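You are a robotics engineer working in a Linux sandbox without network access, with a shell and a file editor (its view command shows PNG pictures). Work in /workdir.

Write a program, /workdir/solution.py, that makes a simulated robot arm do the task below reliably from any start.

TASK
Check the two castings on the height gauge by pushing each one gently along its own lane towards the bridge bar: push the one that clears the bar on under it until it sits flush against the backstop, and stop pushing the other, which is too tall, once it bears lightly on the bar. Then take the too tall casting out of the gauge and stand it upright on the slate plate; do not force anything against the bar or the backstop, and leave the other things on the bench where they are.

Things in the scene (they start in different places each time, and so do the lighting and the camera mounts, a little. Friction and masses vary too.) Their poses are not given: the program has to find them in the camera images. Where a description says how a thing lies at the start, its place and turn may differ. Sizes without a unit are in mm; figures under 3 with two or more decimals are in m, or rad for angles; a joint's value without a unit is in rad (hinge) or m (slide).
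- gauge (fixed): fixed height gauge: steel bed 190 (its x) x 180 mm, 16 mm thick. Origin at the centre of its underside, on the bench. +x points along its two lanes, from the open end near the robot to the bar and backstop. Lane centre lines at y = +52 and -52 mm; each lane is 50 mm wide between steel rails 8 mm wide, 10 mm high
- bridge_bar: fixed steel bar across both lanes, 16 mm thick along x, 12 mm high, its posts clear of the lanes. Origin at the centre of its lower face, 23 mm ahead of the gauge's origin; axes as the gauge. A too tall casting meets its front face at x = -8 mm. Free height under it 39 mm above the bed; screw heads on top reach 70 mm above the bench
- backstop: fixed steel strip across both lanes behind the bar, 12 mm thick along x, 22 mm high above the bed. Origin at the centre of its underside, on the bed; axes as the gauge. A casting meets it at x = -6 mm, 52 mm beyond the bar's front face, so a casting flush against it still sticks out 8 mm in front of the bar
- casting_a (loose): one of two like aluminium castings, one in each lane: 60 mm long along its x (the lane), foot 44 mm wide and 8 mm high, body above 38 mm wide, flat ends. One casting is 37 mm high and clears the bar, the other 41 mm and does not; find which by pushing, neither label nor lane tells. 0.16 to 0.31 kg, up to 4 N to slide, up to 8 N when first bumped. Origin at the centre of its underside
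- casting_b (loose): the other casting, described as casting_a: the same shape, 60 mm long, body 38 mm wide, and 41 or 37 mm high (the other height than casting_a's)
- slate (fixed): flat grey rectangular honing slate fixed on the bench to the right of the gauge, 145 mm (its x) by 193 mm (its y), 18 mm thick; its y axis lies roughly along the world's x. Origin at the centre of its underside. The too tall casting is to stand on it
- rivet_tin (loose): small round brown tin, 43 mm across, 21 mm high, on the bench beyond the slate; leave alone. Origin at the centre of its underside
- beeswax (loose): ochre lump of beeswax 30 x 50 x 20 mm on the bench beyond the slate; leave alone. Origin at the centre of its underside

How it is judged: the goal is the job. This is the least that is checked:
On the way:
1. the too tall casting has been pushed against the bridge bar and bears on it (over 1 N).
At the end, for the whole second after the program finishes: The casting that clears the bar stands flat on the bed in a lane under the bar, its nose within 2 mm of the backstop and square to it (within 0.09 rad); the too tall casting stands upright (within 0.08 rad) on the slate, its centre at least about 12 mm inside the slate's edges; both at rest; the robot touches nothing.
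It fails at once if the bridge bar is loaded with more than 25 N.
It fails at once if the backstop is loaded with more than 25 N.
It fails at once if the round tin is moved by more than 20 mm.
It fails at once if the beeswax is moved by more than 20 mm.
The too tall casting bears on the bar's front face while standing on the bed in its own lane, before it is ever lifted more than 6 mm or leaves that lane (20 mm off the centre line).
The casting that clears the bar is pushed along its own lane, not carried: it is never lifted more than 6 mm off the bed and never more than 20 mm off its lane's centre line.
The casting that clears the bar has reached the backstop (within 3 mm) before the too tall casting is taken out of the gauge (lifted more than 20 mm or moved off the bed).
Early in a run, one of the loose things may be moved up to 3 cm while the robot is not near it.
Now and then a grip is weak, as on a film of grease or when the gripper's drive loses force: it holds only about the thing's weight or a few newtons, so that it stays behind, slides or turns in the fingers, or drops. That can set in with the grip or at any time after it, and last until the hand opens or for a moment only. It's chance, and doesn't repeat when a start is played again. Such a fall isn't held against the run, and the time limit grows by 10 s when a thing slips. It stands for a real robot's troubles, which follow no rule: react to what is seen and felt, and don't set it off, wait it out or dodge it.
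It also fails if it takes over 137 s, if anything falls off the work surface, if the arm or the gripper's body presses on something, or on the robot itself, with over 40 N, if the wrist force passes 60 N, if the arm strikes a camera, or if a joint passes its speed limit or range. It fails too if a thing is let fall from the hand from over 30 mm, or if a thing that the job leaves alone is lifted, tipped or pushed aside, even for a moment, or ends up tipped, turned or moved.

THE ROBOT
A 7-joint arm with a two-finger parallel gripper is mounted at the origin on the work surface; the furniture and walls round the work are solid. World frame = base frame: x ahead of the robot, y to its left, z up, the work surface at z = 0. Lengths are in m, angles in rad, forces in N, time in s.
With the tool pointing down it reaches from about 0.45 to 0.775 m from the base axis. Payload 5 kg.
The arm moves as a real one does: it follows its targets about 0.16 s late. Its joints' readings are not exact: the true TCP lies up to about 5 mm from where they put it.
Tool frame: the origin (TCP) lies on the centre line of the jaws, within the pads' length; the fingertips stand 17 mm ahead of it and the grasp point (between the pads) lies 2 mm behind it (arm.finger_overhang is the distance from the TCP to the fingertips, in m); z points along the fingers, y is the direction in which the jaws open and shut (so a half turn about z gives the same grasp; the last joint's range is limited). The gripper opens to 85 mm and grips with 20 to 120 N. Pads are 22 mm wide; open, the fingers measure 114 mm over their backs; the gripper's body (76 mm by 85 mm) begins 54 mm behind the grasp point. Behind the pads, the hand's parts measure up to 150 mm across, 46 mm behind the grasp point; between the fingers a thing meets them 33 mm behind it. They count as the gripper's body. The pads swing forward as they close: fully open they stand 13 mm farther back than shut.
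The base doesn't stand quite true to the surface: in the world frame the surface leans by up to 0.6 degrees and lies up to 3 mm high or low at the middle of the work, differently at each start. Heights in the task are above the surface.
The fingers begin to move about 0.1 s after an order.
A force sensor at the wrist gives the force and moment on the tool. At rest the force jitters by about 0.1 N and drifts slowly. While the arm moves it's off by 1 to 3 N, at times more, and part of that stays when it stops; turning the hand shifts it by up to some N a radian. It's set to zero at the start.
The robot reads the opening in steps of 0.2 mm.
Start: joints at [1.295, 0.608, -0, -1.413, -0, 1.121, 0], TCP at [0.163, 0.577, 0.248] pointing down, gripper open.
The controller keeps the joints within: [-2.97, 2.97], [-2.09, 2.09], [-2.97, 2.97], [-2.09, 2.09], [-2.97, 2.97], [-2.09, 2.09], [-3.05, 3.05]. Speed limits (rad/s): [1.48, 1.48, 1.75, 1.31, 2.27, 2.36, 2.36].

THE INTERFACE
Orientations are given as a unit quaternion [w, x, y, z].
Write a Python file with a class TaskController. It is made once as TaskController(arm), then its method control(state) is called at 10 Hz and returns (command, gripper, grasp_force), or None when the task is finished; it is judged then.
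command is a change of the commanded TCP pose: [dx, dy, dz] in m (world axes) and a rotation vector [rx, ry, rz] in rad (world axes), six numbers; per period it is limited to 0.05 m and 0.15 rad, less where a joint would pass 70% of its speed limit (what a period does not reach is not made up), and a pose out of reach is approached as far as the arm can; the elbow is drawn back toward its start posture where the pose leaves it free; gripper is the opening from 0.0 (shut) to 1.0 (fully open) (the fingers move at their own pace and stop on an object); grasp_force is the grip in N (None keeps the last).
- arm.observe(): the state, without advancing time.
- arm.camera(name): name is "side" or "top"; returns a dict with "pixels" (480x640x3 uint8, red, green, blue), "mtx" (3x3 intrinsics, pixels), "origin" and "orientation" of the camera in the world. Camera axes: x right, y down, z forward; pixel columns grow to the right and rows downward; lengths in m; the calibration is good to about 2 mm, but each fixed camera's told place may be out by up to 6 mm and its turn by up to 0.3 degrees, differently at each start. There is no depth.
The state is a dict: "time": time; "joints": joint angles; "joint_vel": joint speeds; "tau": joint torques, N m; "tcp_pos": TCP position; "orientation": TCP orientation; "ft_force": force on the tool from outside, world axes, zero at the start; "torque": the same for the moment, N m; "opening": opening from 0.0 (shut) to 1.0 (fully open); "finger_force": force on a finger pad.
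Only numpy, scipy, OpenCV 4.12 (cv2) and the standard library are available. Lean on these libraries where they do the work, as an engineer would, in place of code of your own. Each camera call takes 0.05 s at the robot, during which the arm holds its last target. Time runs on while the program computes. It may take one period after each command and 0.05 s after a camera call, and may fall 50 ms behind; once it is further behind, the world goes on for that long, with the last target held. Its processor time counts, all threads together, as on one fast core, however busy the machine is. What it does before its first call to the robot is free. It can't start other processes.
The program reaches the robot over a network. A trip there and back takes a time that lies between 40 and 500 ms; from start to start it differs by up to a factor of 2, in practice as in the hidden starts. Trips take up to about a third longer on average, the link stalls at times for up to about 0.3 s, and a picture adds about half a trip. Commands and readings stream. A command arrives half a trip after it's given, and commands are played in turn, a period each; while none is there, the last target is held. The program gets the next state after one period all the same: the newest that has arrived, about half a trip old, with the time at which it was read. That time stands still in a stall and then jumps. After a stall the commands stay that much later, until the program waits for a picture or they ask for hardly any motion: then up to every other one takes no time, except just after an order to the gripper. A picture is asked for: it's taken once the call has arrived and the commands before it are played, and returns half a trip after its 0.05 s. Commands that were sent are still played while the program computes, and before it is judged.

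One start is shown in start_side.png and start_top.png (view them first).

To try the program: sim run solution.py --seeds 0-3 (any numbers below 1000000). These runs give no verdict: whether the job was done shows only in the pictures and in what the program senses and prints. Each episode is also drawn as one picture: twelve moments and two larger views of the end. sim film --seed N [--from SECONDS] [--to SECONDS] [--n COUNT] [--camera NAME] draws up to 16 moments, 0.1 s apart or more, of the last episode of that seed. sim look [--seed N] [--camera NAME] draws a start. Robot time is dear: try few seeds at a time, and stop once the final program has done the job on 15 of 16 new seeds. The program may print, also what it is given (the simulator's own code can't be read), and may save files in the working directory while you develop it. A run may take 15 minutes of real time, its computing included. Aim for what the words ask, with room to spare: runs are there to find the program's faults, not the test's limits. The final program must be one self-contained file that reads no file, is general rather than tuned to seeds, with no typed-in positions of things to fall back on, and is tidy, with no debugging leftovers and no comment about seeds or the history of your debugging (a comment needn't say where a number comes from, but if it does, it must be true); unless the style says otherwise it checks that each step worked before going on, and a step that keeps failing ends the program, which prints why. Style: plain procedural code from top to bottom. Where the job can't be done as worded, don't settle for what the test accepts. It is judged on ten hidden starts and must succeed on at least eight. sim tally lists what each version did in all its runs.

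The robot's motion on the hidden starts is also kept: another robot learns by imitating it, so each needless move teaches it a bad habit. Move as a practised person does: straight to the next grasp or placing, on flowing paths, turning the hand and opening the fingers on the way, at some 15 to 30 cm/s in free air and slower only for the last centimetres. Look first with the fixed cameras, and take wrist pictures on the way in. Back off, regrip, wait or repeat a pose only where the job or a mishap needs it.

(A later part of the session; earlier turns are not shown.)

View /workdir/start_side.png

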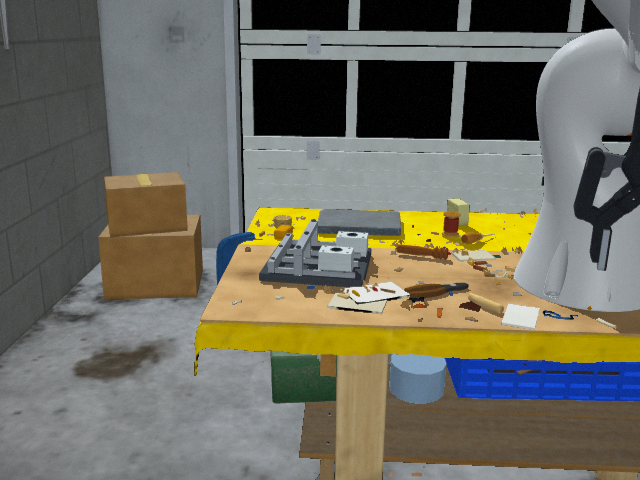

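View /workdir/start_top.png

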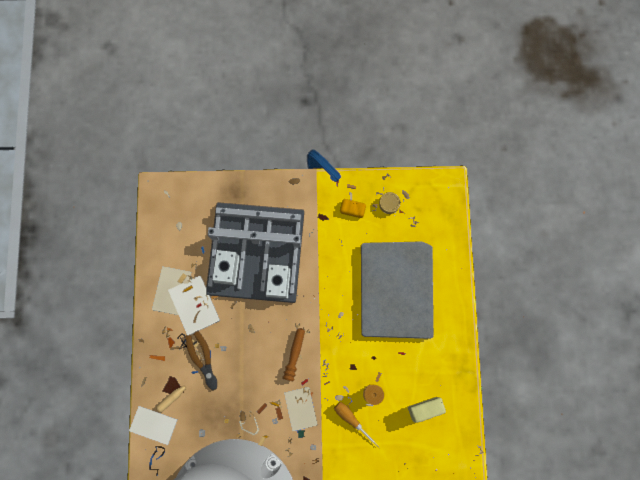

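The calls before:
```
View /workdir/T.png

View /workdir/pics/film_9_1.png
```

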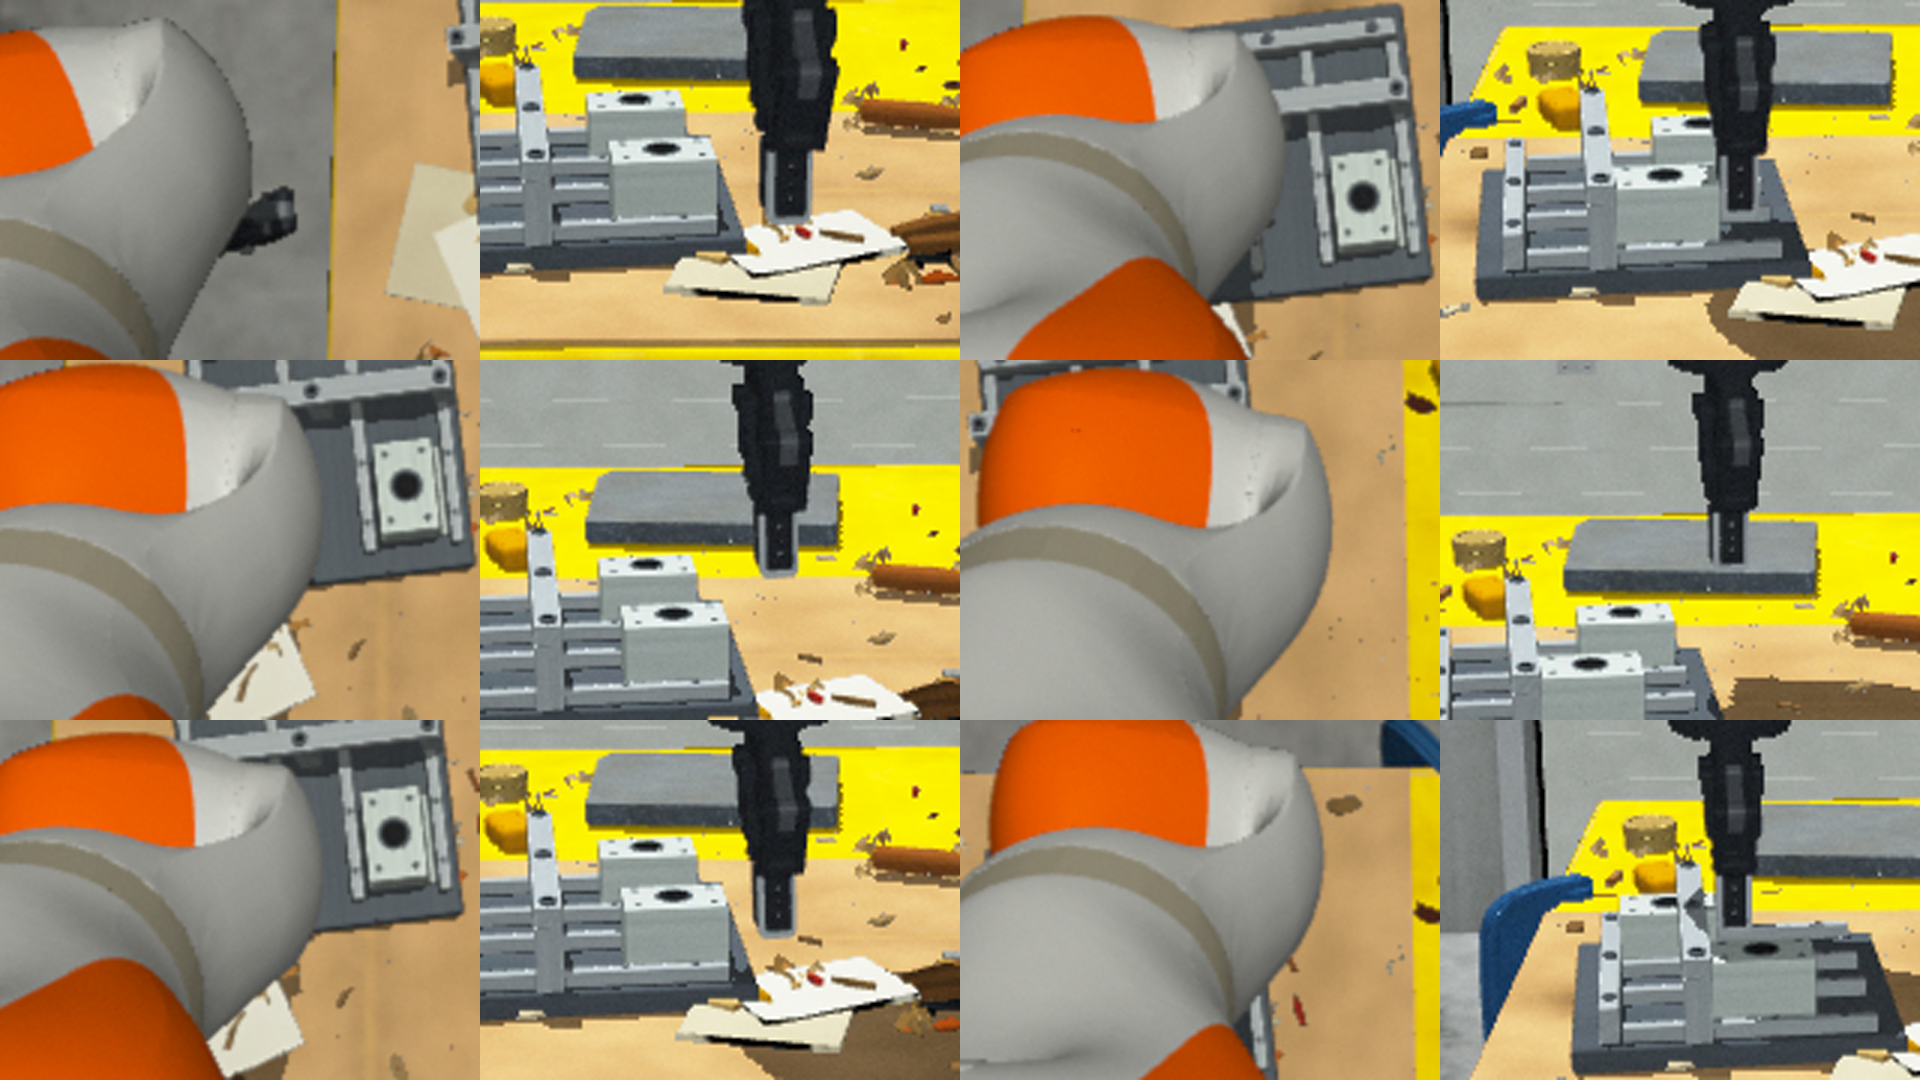

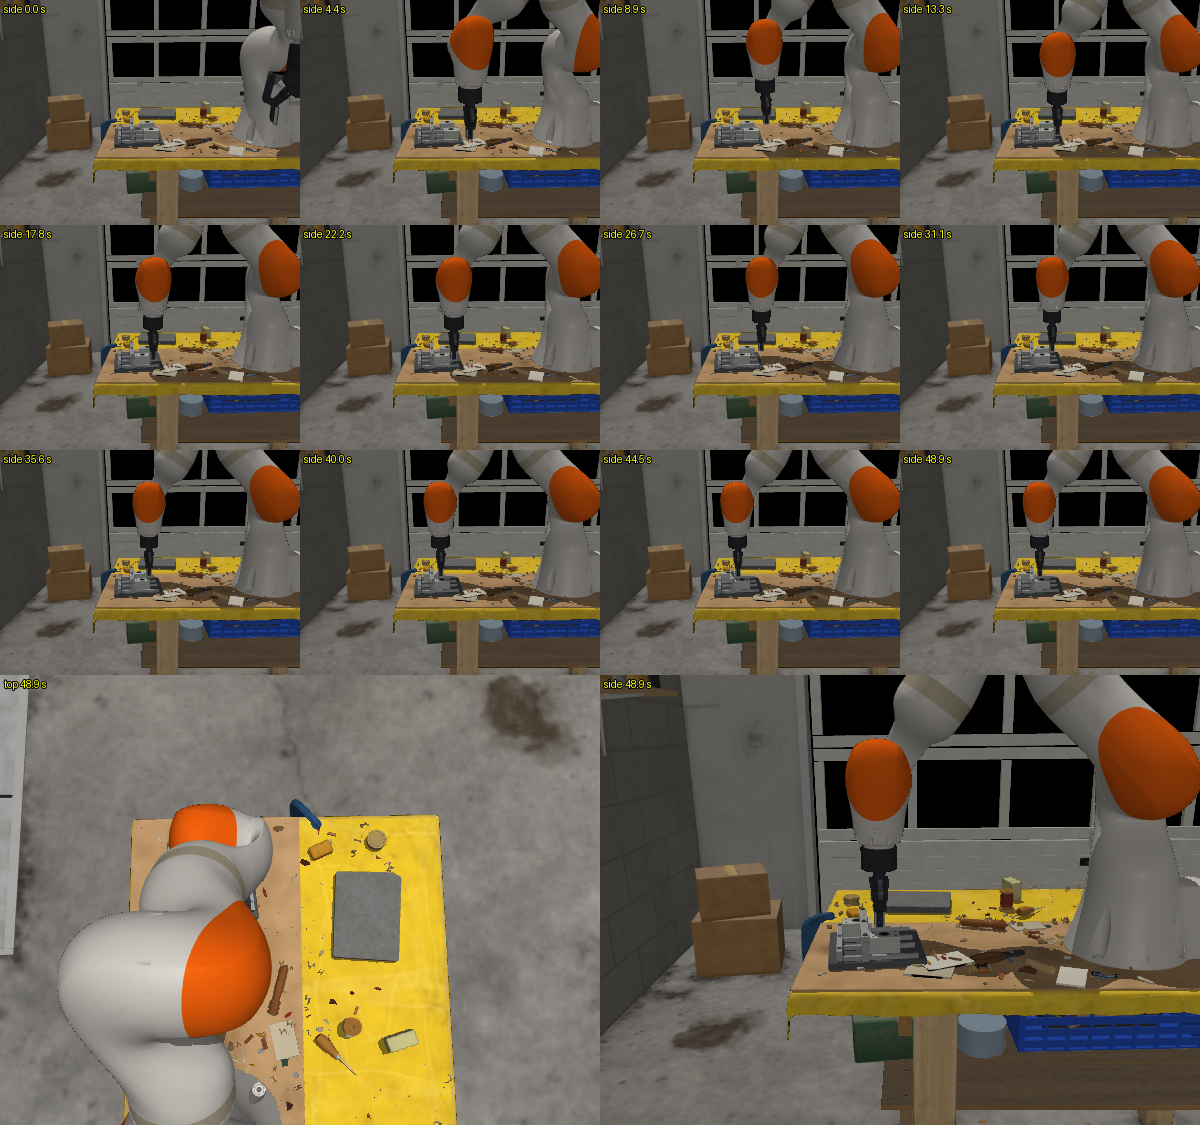

